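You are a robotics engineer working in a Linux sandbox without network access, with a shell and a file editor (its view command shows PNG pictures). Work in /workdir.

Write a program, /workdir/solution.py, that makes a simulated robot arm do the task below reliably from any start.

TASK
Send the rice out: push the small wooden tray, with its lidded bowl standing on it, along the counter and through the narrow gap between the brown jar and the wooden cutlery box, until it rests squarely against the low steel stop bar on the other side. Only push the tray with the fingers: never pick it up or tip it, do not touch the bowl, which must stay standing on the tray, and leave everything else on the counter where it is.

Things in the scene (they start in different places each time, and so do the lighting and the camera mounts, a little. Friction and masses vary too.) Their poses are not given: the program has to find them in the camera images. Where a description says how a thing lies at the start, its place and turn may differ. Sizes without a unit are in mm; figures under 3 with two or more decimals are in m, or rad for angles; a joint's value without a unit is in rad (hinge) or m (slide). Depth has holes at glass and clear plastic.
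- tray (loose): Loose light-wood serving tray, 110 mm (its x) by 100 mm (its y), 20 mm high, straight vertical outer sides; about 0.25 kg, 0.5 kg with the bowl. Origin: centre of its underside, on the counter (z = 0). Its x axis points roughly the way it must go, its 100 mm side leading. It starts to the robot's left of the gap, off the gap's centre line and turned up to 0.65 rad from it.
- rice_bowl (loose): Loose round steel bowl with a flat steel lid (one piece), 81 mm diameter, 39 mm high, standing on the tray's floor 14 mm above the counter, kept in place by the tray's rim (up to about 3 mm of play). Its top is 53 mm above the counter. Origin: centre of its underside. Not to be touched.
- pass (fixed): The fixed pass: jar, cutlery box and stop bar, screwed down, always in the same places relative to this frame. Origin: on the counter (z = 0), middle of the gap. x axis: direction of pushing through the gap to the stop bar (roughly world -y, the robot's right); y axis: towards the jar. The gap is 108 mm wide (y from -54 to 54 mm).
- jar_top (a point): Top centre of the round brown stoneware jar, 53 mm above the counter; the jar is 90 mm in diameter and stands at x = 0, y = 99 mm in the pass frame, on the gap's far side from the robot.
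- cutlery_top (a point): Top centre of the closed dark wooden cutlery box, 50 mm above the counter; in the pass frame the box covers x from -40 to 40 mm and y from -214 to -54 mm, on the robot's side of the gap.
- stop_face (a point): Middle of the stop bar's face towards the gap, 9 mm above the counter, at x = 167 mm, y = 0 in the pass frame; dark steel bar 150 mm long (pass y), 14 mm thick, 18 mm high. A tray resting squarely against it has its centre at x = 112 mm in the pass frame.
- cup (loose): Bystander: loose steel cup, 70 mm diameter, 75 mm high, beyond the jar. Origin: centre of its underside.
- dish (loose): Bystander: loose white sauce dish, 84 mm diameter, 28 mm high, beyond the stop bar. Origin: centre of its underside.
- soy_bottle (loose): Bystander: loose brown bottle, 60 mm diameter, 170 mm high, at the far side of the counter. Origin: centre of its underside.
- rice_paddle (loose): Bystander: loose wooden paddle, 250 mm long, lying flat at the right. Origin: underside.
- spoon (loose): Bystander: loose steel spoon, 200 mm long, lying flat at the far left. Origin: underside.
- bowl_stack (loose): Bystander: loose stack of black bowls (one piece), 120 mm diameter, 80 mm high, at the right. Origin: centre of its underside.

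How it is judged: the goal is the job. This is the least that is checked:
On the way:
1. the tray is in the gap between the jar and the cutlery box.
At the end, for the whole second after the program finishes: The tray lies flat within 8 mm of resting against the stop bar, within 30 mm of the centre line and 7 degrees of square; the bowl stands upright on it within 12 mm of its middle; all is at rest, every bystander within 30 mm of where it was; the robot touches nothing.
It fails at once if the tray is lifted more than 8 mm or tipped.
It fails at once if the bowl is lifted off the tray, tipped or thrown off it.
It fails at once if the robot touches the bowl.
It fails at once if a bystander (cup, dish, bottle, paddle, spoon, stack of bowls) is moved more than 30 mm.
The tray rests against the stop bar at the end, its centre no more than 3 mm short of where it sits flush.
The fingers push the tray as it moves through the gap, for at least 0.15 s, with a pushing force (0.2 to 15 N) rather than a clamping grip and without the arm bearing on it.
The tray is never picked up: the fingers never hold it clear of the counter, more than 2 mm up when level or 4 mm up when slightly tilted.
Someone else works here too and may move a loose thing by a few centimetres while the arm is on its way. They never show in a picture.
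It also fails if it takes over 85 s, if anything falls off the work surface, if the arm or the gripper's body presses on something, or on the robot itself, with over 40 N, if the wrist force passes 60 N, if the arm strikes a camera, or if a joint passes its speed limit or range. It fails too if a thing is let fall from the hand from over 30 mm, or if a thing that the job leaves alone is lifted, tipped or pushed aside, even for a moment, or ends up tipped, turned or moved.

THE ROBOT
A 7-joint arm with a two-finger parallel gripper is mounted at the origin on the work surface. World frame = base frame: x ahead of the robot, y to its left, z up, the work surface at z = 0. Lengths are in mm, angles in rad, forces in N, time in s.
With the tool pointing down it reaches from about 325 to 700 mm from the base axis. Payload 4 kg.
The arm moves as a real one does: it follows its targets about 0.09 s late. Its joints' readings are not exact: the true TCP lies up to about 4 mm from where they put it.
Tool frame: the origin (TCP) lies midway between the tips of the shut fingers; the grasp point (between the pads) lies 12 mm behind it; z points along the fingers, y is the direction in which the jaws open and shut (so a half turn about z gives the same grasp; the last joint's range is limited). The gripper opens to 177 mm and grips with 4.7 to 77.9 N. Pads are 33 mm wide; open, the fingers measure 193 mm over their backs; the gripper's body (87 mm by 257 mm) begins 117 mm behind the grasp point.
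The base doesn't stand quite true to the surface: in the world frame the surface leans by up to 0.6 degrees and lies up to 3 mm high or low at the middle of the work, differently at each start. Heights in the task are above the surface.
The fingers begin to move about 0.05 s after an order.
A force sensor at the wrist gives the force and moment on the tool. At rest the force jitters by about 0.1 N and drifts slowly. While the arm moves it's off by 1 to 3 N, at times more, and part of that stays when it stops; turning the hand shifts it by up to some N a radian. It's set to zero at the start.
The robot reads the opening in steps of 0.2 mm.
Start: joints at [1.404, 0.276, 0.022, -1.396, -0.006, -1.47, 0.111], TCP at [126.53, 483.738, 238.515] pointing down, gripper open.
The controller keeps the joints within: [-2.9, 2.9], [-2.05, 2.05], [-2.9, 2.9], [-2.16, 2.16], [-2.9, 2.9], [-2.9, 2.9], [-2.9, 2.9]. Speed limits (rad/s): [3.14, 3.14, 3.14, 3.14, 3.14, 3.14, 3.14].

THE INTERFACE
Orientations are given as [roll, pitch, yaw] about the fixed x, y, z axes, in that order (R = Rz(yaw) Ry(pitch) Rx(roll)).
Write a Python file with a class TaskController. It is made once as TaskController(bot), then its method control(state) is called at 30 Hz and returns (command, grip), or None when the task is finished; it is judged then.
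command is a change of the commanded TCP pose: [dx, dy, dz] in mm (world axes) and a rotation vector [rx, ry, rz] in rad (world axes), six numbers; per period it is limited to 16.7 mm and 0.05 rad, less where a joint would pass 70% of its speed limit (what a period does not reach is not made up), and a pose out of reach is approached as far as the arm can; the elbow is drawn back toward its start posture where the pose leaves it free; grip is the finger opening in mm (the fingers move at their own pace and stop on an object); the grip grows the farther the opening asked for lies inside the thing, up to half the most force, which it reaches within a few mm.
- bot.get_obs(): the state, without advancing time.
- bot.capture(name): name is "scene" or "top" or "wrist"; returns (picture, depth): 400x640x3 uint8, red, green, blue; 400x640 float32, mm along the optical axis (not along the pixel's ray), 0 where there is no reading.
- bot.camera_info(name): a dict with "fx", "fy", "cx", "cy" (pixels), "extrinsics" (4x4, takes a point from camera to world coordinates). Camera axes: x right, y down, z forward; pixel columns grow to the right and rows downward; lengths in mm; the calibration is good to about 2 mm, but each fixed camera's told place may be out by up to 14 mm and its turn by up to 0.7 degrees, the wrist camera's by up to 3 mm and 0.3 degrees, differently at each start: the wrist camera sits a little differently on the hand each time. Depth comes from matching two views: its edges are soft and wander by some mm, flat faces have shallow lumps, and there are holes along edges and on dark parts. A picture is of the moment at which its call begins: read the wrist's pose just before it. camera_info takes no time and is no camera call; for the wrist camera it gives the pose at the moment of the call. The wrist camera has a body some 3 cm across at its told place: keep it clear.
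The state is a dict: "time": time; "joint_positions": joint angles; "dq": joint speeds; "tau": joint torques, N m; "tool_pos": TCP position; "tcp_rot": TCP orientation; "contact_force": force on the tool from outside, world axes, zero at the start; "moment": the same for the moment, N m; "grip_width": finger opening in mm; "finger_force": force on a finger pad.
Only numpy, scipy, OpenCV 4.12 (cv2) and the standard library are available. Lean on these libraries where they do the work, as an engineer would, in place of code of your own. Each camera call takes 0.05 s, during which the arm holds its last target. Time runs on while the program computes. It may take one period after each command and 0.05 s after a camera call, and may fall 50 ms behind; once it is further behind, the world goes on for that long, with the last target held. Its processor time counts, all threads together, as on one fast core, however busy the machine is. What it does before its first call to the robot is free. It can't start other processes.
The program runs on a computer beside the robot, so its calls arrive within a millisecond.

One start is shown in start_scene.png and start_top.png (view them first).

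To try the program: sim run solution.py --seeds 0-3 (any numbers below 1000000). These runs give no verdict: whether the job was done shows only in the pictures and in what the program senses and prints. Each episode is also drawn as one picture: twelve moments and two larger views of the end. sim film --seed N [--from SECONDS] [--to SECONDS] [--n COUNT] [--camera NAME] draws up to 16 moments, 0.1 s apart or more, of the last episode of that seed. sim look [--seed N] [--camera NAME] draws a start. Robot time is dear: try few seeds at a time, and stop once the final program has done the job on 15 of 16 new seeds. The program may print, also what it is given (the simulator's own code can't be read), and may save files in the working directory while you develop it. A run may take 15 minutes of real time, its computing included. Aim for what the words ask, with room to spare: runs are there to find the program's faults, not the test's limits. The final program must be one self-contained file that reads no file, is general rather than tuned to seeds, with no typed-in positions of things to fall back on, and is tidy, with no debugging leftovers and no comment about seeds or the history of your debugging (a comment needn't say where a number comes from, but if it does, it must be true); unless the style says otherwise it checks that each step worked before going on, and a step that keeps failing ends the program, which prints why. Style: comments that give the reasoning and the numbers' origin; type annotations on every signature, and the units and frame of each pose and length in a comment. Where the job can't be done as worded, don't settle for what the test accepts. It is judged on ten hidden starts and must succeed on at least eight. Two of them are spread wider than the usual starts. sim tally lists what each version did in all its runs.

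View /workdir/start_scene.png

View /workdir/start_top.png

```bash
cd /workdir; ls -la; sim --help; sim run --help; sim look --help; sim film --help; python3 -c "import scipy,cv2,numpy;print(scipy.__version__,cv2.__version__,numpy.__version__)"; python3 -c "import matplotlib"; nproc
```

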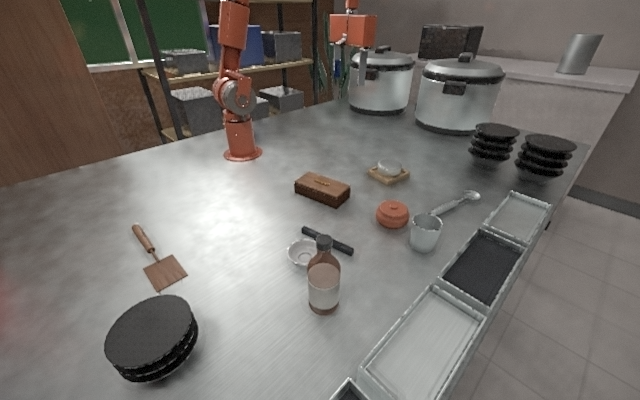

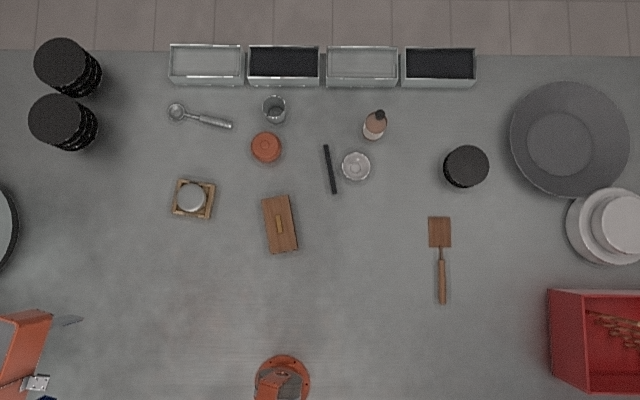

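```text
total 676
drwxr-xr-x  3 agent agent   4096 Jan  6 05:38 .
drwxr-xr-x 23 root  root    4096 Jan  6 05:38 ..
drwxr-xr-x  2 agent agent   4096 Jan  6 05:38 pics
-rw-r--r--  1 agent agent 339098 Jan  1  1970 start_scene.png
-rw-r--r--  1 agent agent 337723 Jan  1  1970 start_top.png
usage: sim [-h] {run,look,film,tally} ...

positional arguments:
  {run,look,film,tally}

options:
  -h, --help            show this help message and exit
usage: sim run [-h] [--seeds SEEDS] [--film] program

positional arguments:
  program

options:
  -h, --help     show this help message and exit
  --seeds SEEDS
  --film
usage: sim look [-h] [--seed SEED] [--camera CAMERA]

options:
  -h, --help       show this help message and exit
  --seed SEED
  --camera CAMERA
usage: sim film [-h] [--seed SEED] [--from START] [--to STOP] [--n N]
                [--camera CAMERA]

options:
  -h, --help       show this help message and exit
  --seed SEED
  --from START
  --to STOP
  --n N
  --camera CAMERA
1.16.1 4.12.0 2.3.5
4
Traceback (most recent call last):
  File "<string>", line 1, in <module>
    import matplotlib
ModuleNotFoundError: No module named 'matplotlib'
```

```bash
cd /workdir; mkdir -p dev; cat > dev/probe.py <<'E'
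import numpy as np, pickle, time
from scipy.spatial.transform import Rotation as R
class TaskController:
    def __init__(s,bot):
        s.bot=bot; s.d={}
        st=bot.get_obs(); print(st)
        for n in ('scene','top','wrist'):
            ci=bot.camera_info(n); print(n,ci)
            s.d[n]=(ci,)+tuple(bot.capture(n))
        s.d['st']=st
        tag=int(abs(s.d['top'][0]['extrinsics'][0][3])*1000)%100000
        print(tag)
        pickle.dump(s.d,open(f'/workdir/dev/p_{tag}.pkl','wb'))
    def control(s,st): return None
E
sim run dev/probe.py --seeds 0-3; ls dev pics
```

```text
seed 0: ran (1.45 s)
  peaks (forces smoothed over 0.04 s; joint_speed as a share of its limit): {'wrist_N': 0.66, 'joint_speed': 0.0}
  printed:
    {'time': 0.0, 'joint_positions': array([ 1.40520166,  0.27974082,  0.02607015, -1.40006276, -0.00396854,
           -1.46778699,  0.11202985]), 'dq': array([-0.00274597,  0.00199087, -0.00251716, -0.00292307,  0.00248078,
            0.00551755,  0.000331  ]), 'tau': array([-3.90041023e-02, -2.18752604e+01, -9.72571725e-01,  1.17076429e+01,
           -1.01894754e+00, -5.81973580e-02,  1.55587101e-02]), 'tool_pos': array([123.38255438, 483.74950551, 234.84169716]), 'tcp_rot': array([-3.13902083,  0.00623205,  1.31867797]), 'contact_force': array([0., 0., 0.]), 'moment': array([-0.00208955, -0.0013516 , -0.00314301]), 'finger_force': 0.0, 'grip_width': 177.448}
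    scene {'fx': 278.5229023737043, 'fy': 278.5229023737043, 'cx': 323.26417788120915, 'cy': 197.9370420836153, 'extrinsics': array([[ 6.99638550e-01,  4.16597834e-01, -5.80475792e-01,
             9.79625700e+02],
           [ 7.14461029e-01, -3.99766797e-01,  5.74222907e-01,
            -5.22412265e+02],
           [ 7.16507103e-03, -8.16475813e-01, -5.77335179e-01,
             5.10096557e+02],
           [ 0.00000000e+00,  0.00000000e+00,  0.00000000e+00,
             1.00000000e+00]])}
    top {'fx': 422.72488212349396, 'fy': 422.72488212349396, 'cx': 318.4612690951695, 'cy': 196.86332514820919, 'extrinsics': array([[-1.30066554e-02, -9.89189905e-01,  1.46062175e-01,
             3.78932018e+02],
           [-9.99905652e-01,  1.35123557e-02,  2.47057494e-03,
            -9.67255736e+01],
           [-4.41751185e-03, -1.46016261e-01, -9.89272327e-01,
             1.22685543e+03],
           [ 0.00000000e+00,  0.00000000e+00,  0.00000000e+00,
             1.00000000e+00]])}
    wrist {'fx': 285.46819876306677, 'fy': 285.46819876306677, 'cx': 319.1229257108621, 'cy': 204.51653717493636, 'extrinsics': array([[ 9.68518615e-01, -2.43360968e-01, -5.24130904e-02,
             1.46122114e+02],
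           [-2.48937672e-01, -9.47907345e-01, -1.98750348e-01,
             5.49055919e+02],
           [-1.31467625e-03,  2.05541004e-01, -9.78647622e-01,
             4.59030638e+02],
           [ 0.00000000e+00,  0.00000000e+00,  0.00000000e+00,
             1.00000000e+00]])}
    78932
seed 1: ran (1.45 s)
  peaks (forces smoothed over 0.04 s; joint_speed as a share of its limit): {'wrist_N': 0.24, 'joint_speed': 0.0}
  printed:
    {'time': 0.0, 'joint_positions': array([ 1.40576585,  0.2798356 ,  0.02616235, -1.39633927, -0.00403047,
           -1.46789726,  0.11169648]), 'dq': array([-4.34720333e-04,  1.38982523e-06,  4.50949676e-03,  3.84710627e-03,
            4.59727721e-03,  2.80613261e-03,  1.71750219e-03]), 'tau': array([-1.81623733e-01, -2.16457632e+01, -8.72647177e-01,  1.54197747e+01,
           -1.00821086e+00,  2.07967705e-02,  1.46691245e-02]), 'tool_pos': array([123.31800355, 485.36956419, 236.17853876]), 'tcp_rot': array([-3.13866162e+00,  2.73013068e-03,  1.31964588e+00]), 'contact_force': array([0., 0., 0.]), 'moment': array([ 0.00310155, -0.00709621,  0.00209949]), 'finger_force': 0.0, 'grip_width': 177.448}
    scene {'fx': 278.5229023737043, 'fy': 278.5229023737043, 'cx': 323.26417788120915, 'cy': 197.9370420836153, 'extrinsics': array([[ 7.15504332e-01,  3.76867620e-01, -5.88238343e-01,
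             9.89608054e+02],
           [ 6.98591188e-01, -3.80080238e-01,  6.06225506e-01,
            -5.38391185e+02],
           [ 4.88899408e-03, -8.44695099e-01, -5.35225455e-01,
             4.60307609e+02],
           [ 0.00000000e+00,  0.00000000e+00,  0.00000000e+00,
             1.00000000e+00]])}
    top {'fx': 422.72488212349396, 'fy': 422.72488212349396, 'cx': 318.4612690951695, 'cy': 196.86332514820919, 'extrinsics': array([[-1.97509469e-02, -9.88902423e-01,  1.47247746e-01,
             3.61587257e+02],
           [-9.99768568e-01,  2.07909362e-02,  5.52695220e-03,
            -7.56249626e+01],
           [-8.52703490e-03, -1.47104505e-01, -9.89084200e-01,
             1.24030589e+03],
           [ 0.00000000e+00,  0.00000000e+00,  0.00000000e+00,
             1.00000000e+00]])}
    wrist {'fx': 285.46819876306677, 'fy': 285.46819876306677, 'cx': 319.1229257108621, 'cy': 204.51653717493636, 'extrinsics': array([[ 9.68767652e-01, -2.42523480e-01, -5.16875137e-02,
             1.45856118e+02],
           [-2.47964529e-01, -9.48880584e-01, -1.95292677e-01,
             5.49930538e+02],
           [-1.68221856e-03,  2.02009898e-01, -9.79382035e-01,
             4.60658386e+02],
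           [ 0.00000000e+00,  0.00000000e+00,  0.00000000e+00,
             1.00000000e+00]])}
    61587
seed 2: ran (1.45 s)
  peaks (forces smoothed over 0.04 s; joint_speed as a share of its limit): {'wrist_N': 0.03, 'joint_speed': 0.0}
  printed:
    {'time': 0.0, 'joint_positions': array([ 1.40424226,  0.2798463 ,  0.02604726, -1.39633611, -0.00398364,
           -1.46783129,  0.11188327]), 'dq': array([ 0.00189682,  0.00116276,  0.00169821, -0.00173239,  0.00152822,
            0.00060258,  0.00064633]), 'tau': array([ 1.65946607e-01, -2.18974948e+01, -9.32093717e-01,  1.53683666e+01,
           -1.00325875e+00, -2.93450786e-02,  1.02891741e-02]), 'tool_pos': array([124.09559025, 485.18928908, 236.17534016]), 'tcp_rot': array([-3.13864073e+00,  2.67512015e-03,  1.31781980e+00]), 'contact_force': array([0., 0., 0.]), 'moment': array([ 0.00078112,  0.00407513, -0.00221947]), 'finger_force': 0.0, 'grip_width': 177.448}
    scene {'fx': 278.5229023737043, 'fy': 278.5229023737043, 'cx': 323.26417788120915, 'cy': 197.9370420836153, 'extrinsics': array([[ 6.86608998e-01,  4.13863317e-01, -5.97733418e-01,
             9.95419624e+02],
           [ 7.26967615e-01, -4.01320919e-01,  5.57189023e-01,
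            -5.10337770e+02],
           [-9.28282756e-03, -8.17103833e-01, -5.76415783e-01,
             4.85021115e+02],
           [ 0.00000000e+00,  0.00000000e+00,  0.00000000e+00,
             1.00000000e+00]])}
    top {'fx': 422.72488212349396, 'fy': 422.72488212349396, 'cx': 318.4612690951695, 'cy': 196.86332514820919, 'extrinsics': array([[ 1.31271628e-02, -9.87651522e-01,  1.56115816e-01,
             3.67559116e+02],
           [-9.99760310e-01, -1.57000309e-02, -1.52588198e-02,
            -7.18665222e+01],
           [ 1.75214197e-02, -1.55878092e-01, -9.87620889e-01,
             1.25237353e+03],
           [ 0.00000000e+00,  0.00000000e+00,  0.00000000e+00,
             1.00000000e+00]])}
    wrist {'fx': 285.46819876306677, 'fy': 285.46819876306677, 'cx': 319.1229257108621, 'cy': 204.51653717493636, 'extrinsics': array([[ 9.68297153e-01, -2.44315919e-01, -5.20610737e-02,
             1.46795544e+02],
           [-2.49795389e-01, -9.48430552e-01, -1.95145460e-01,
             5.49686453e+02],
           [-1.69917040e-03,  2.01963410e-01, -9.79391594e-01,
             4.60655211e+02],
           [ 0.00000000e+00,  0.00000000e+00,  0.00000000e+00,
             1.00000000e+00]])}
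    67559
seed 3: ran (1.45 s)
  peaks (forces smoothed over 0.04 s; joint_speed as a share of its limit): {'wrist_N': 0.71, 'joint_speed': 0.0}
  printed:
    {'time': 0.0, 'joint_positions': array([ 1.40212572,  0.27971729,  0.02600112, -1.40007776, -0.00599392,
           -1.46778679,  0.11273533]), 'dq': array([-0.00025287,  0.00441922, -0.00086822, -0.00425228,  0.00052412,
           -0.00252517,  0.00026124]), 'tau': array([ 3.54260444e-01, -2.18027058e+01, -7.71572362e-01,  1.17290124e+01,
           -1.57589691e+00, -4.86814713e-02,  1.79378831e-02]), 'tool_pos': array([125.67742694, 483.24852647, 234.95415269]), 'tcp_rot': array([-3.14104441,  0.0059965 ,  1.31503811]), 'contact_force': array([0., 0., 0.]), 'moment': array([-0.00206422, -0.00286964, -0.00438817]), 'finger_force': 0.0, 'grip_width': 177.448}
    scene {'fx': 278.5229023737043, 'fy': 278.5229023737043, 'cx': 323.26417788120915, 'cy': 197.9370420836153, 'extrinsics': array([[ 6.91104964e-01,  4.25190844e-01, -5.84454168e-01,
             9.93245146e+02],
           [ 7.22747103e-01, -4.02933041e-01,  5.61499412e-01,
            -5.22006804e+02],
           [ 3.24851418e-03, -8.10467588e-01, -5.85774476e-01,
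             4.90547955e+02],
           [ 0.00000000e+00,  0.00000000e+00,  0.00000000e+00,
             1.00000000e+00]])}
    top {'fx': 422.72488212349396, 'fy': 422.72488212349396, 'cx': 318.4612690951695, 'cy': 196.86332514820919, 'extrinsics': array([[ 2.36007733e-02, -9.91059291e-01,  1.31318262e-01,
             3.69451162e+02],
           [-9.99708162e-01, -2.27183905e-02,  8.21373746e-03,
            -8.30744382e+01],
           [-5.15696127e-03, -1.31473789e-01, -9.91306234e-01,
             1.24841772e+03],
           [ 0.00000000e+00,  0.00000000e+00,  0.00000000e+00,
             1.00000000e+00]])}
    wrist {'fx': 285.46819876306677, 'fy': 285.46819876306677, 'cx': 319.1229257108621, 'cy': 204.51653717493636, 'extrinsics': array([[ 9.67600291e-01, -2.47251360e-01, -5.11511695e-02,
             1.48224190e+02],
           [-2.52485940e-01, -9.46949411e-01, -1.98840799e-01,
             5.48528537e+02],
           [ 7.26088180e-04,  2.05313367e-01, -9.78696017e-01,
             4.59172710e+02],
           [ 0.00000000e+00,  0.00000000e+00,  0.00000000e+00,
             1.00000000e+00]])}
    69451
4 run
dev:
p_61587.pkl
p_67559.pkl
p_69451.pkl
p_78932.pkl
probe.py

pics:
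```

```bash
cd /workdir; cat > dev/v.py <<'E'
import numpy as np,pickle,cv2,glob
def cloud(ci,d):
    v,u=np.mgrid[:400,:640]
    P=np.stack([(u-ci['cx'])/ci['fx']*d,(v-ci['cy'])/ci['fy']*d,d],-1)
    T=np.array(ci['extrinsics']);return P@T[:3,:3].T+T[:3,3]
def hv(ci,d,lo=-15,hi=70):
    z=cloud(ci,d)[...,2]
    im=cv2.applyColorMap(np.clip((z-lo)/(hi-lo)*255,0,255).astype('u1'),cv2.COLORMAP_TURBO);im[d==0]=0
    return im
if __name__=='__main__':
  rows=[]
  for f in ['78932','61587','67559','69451']:
    D=pickle.load(open(f'dev/p_{f}.pkl','rb'))
    ci,im,d=D['top']
    rows.append(cv2.resize(np.hstack([im[60:300,120:440,::-1],hv(ci,d)[60:300,120:440]]),None,fx=1.5,fy=1.5))
  cv2.imwrite('dev/a.png',np.vstack([np.hstack(rows[:2]),np.hstack(rows[2:])]))
  cv2.imwrite('dev/b.png',np.vstack([np.hstack([D[n][1][...,::-1],hv(D[n][0],D[n][2],hi=300 if n=='wrist' else 70)]) for n in ('wrist','scene')]))
E
python3 dev/v.py
```

View /workdir/dev/a.png

View /workdir/dev/b.png

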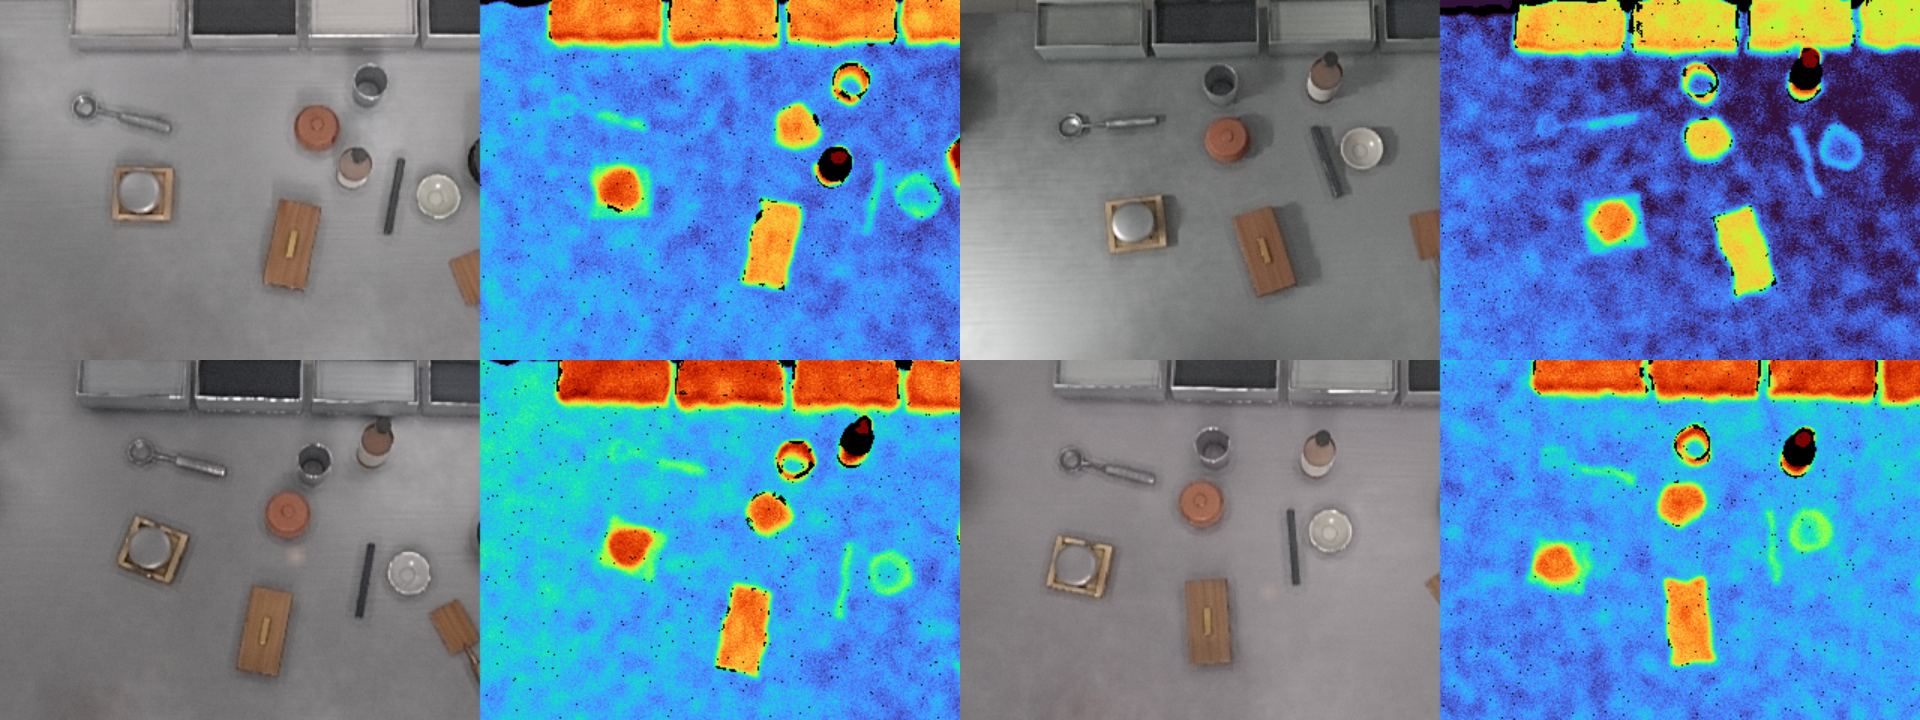

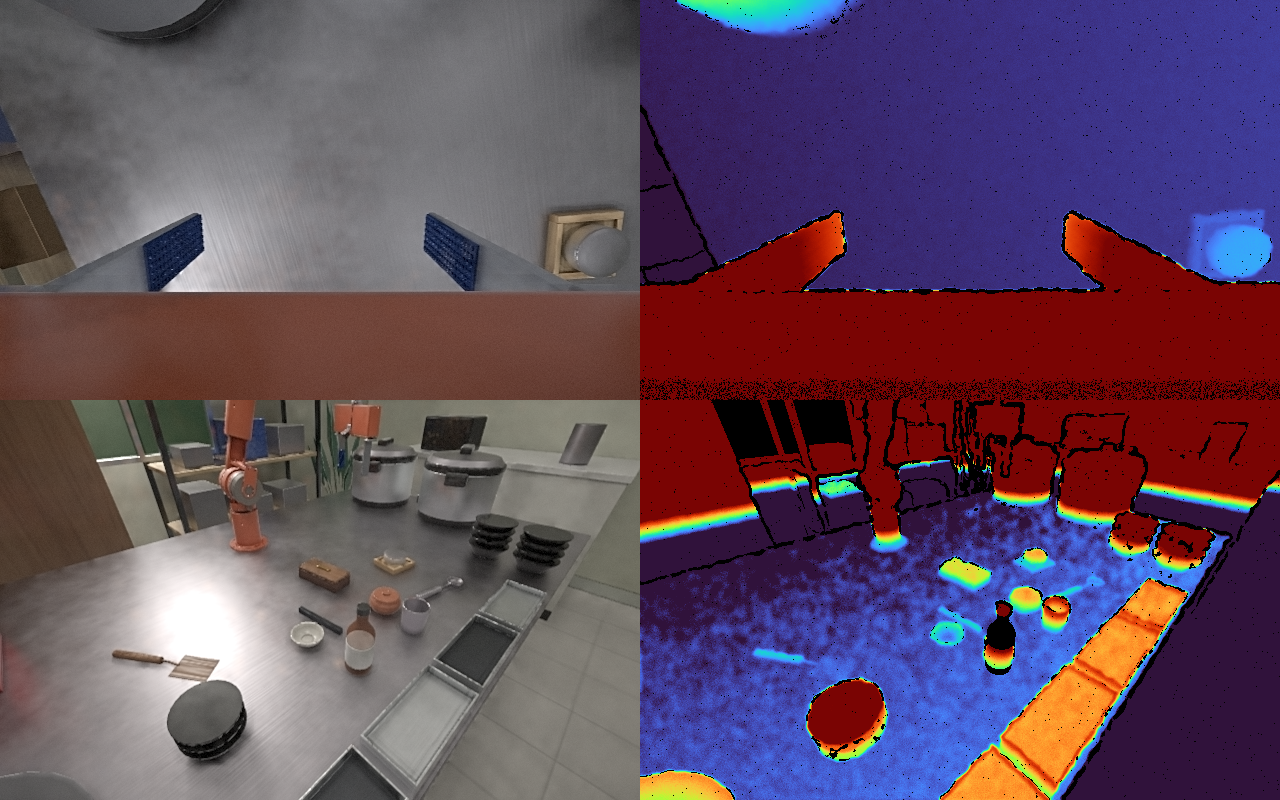

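```bash
cd /workdir; cat > dev/v2.py <<'E'
from v import *
D=pickle.load(open('dev/p_78932.pkl','rb'))
cv2.imwrite('dev/a.png',np.vstack([cv2.resize(D['top'][1][60:260,160:480,::-1],None,fx=4,fy=4,interpolation=cv2.INTER_CUBIC),cv2.resize(D['scene'][1][130:330,160:480,::-1],None,fx=4,fy=4,interpolation=cv2.INTER_CUBIC)]))
ci,im,d=D['top'];P=cloud(ci,d)
for n,(u,v) in dict(jar=(317,125),box=(292,244),bar=(394,196),cap=(358,157),tray=(142,192)).items():
    print(n,P[int(v/1.5+60),int(u/1.5+120)])
E
python3 dev/v2.py; sim look --seed 0; ls pics
```

View /workdir/dev/a.png

```text
jar [ 709.29705802 -131.87546129   46.52366475]
box [482.36525476 -80.35847935  45.597761  ]
bar [ 575.49005557 -278.40325985   14.91255666]
cap [ 618.49748677 -196.23073538  169.90685892]
tray [580.74061734 199.16552146  57.52656677]
picture: /workdir/pics/look_1.png
look_1.png
```

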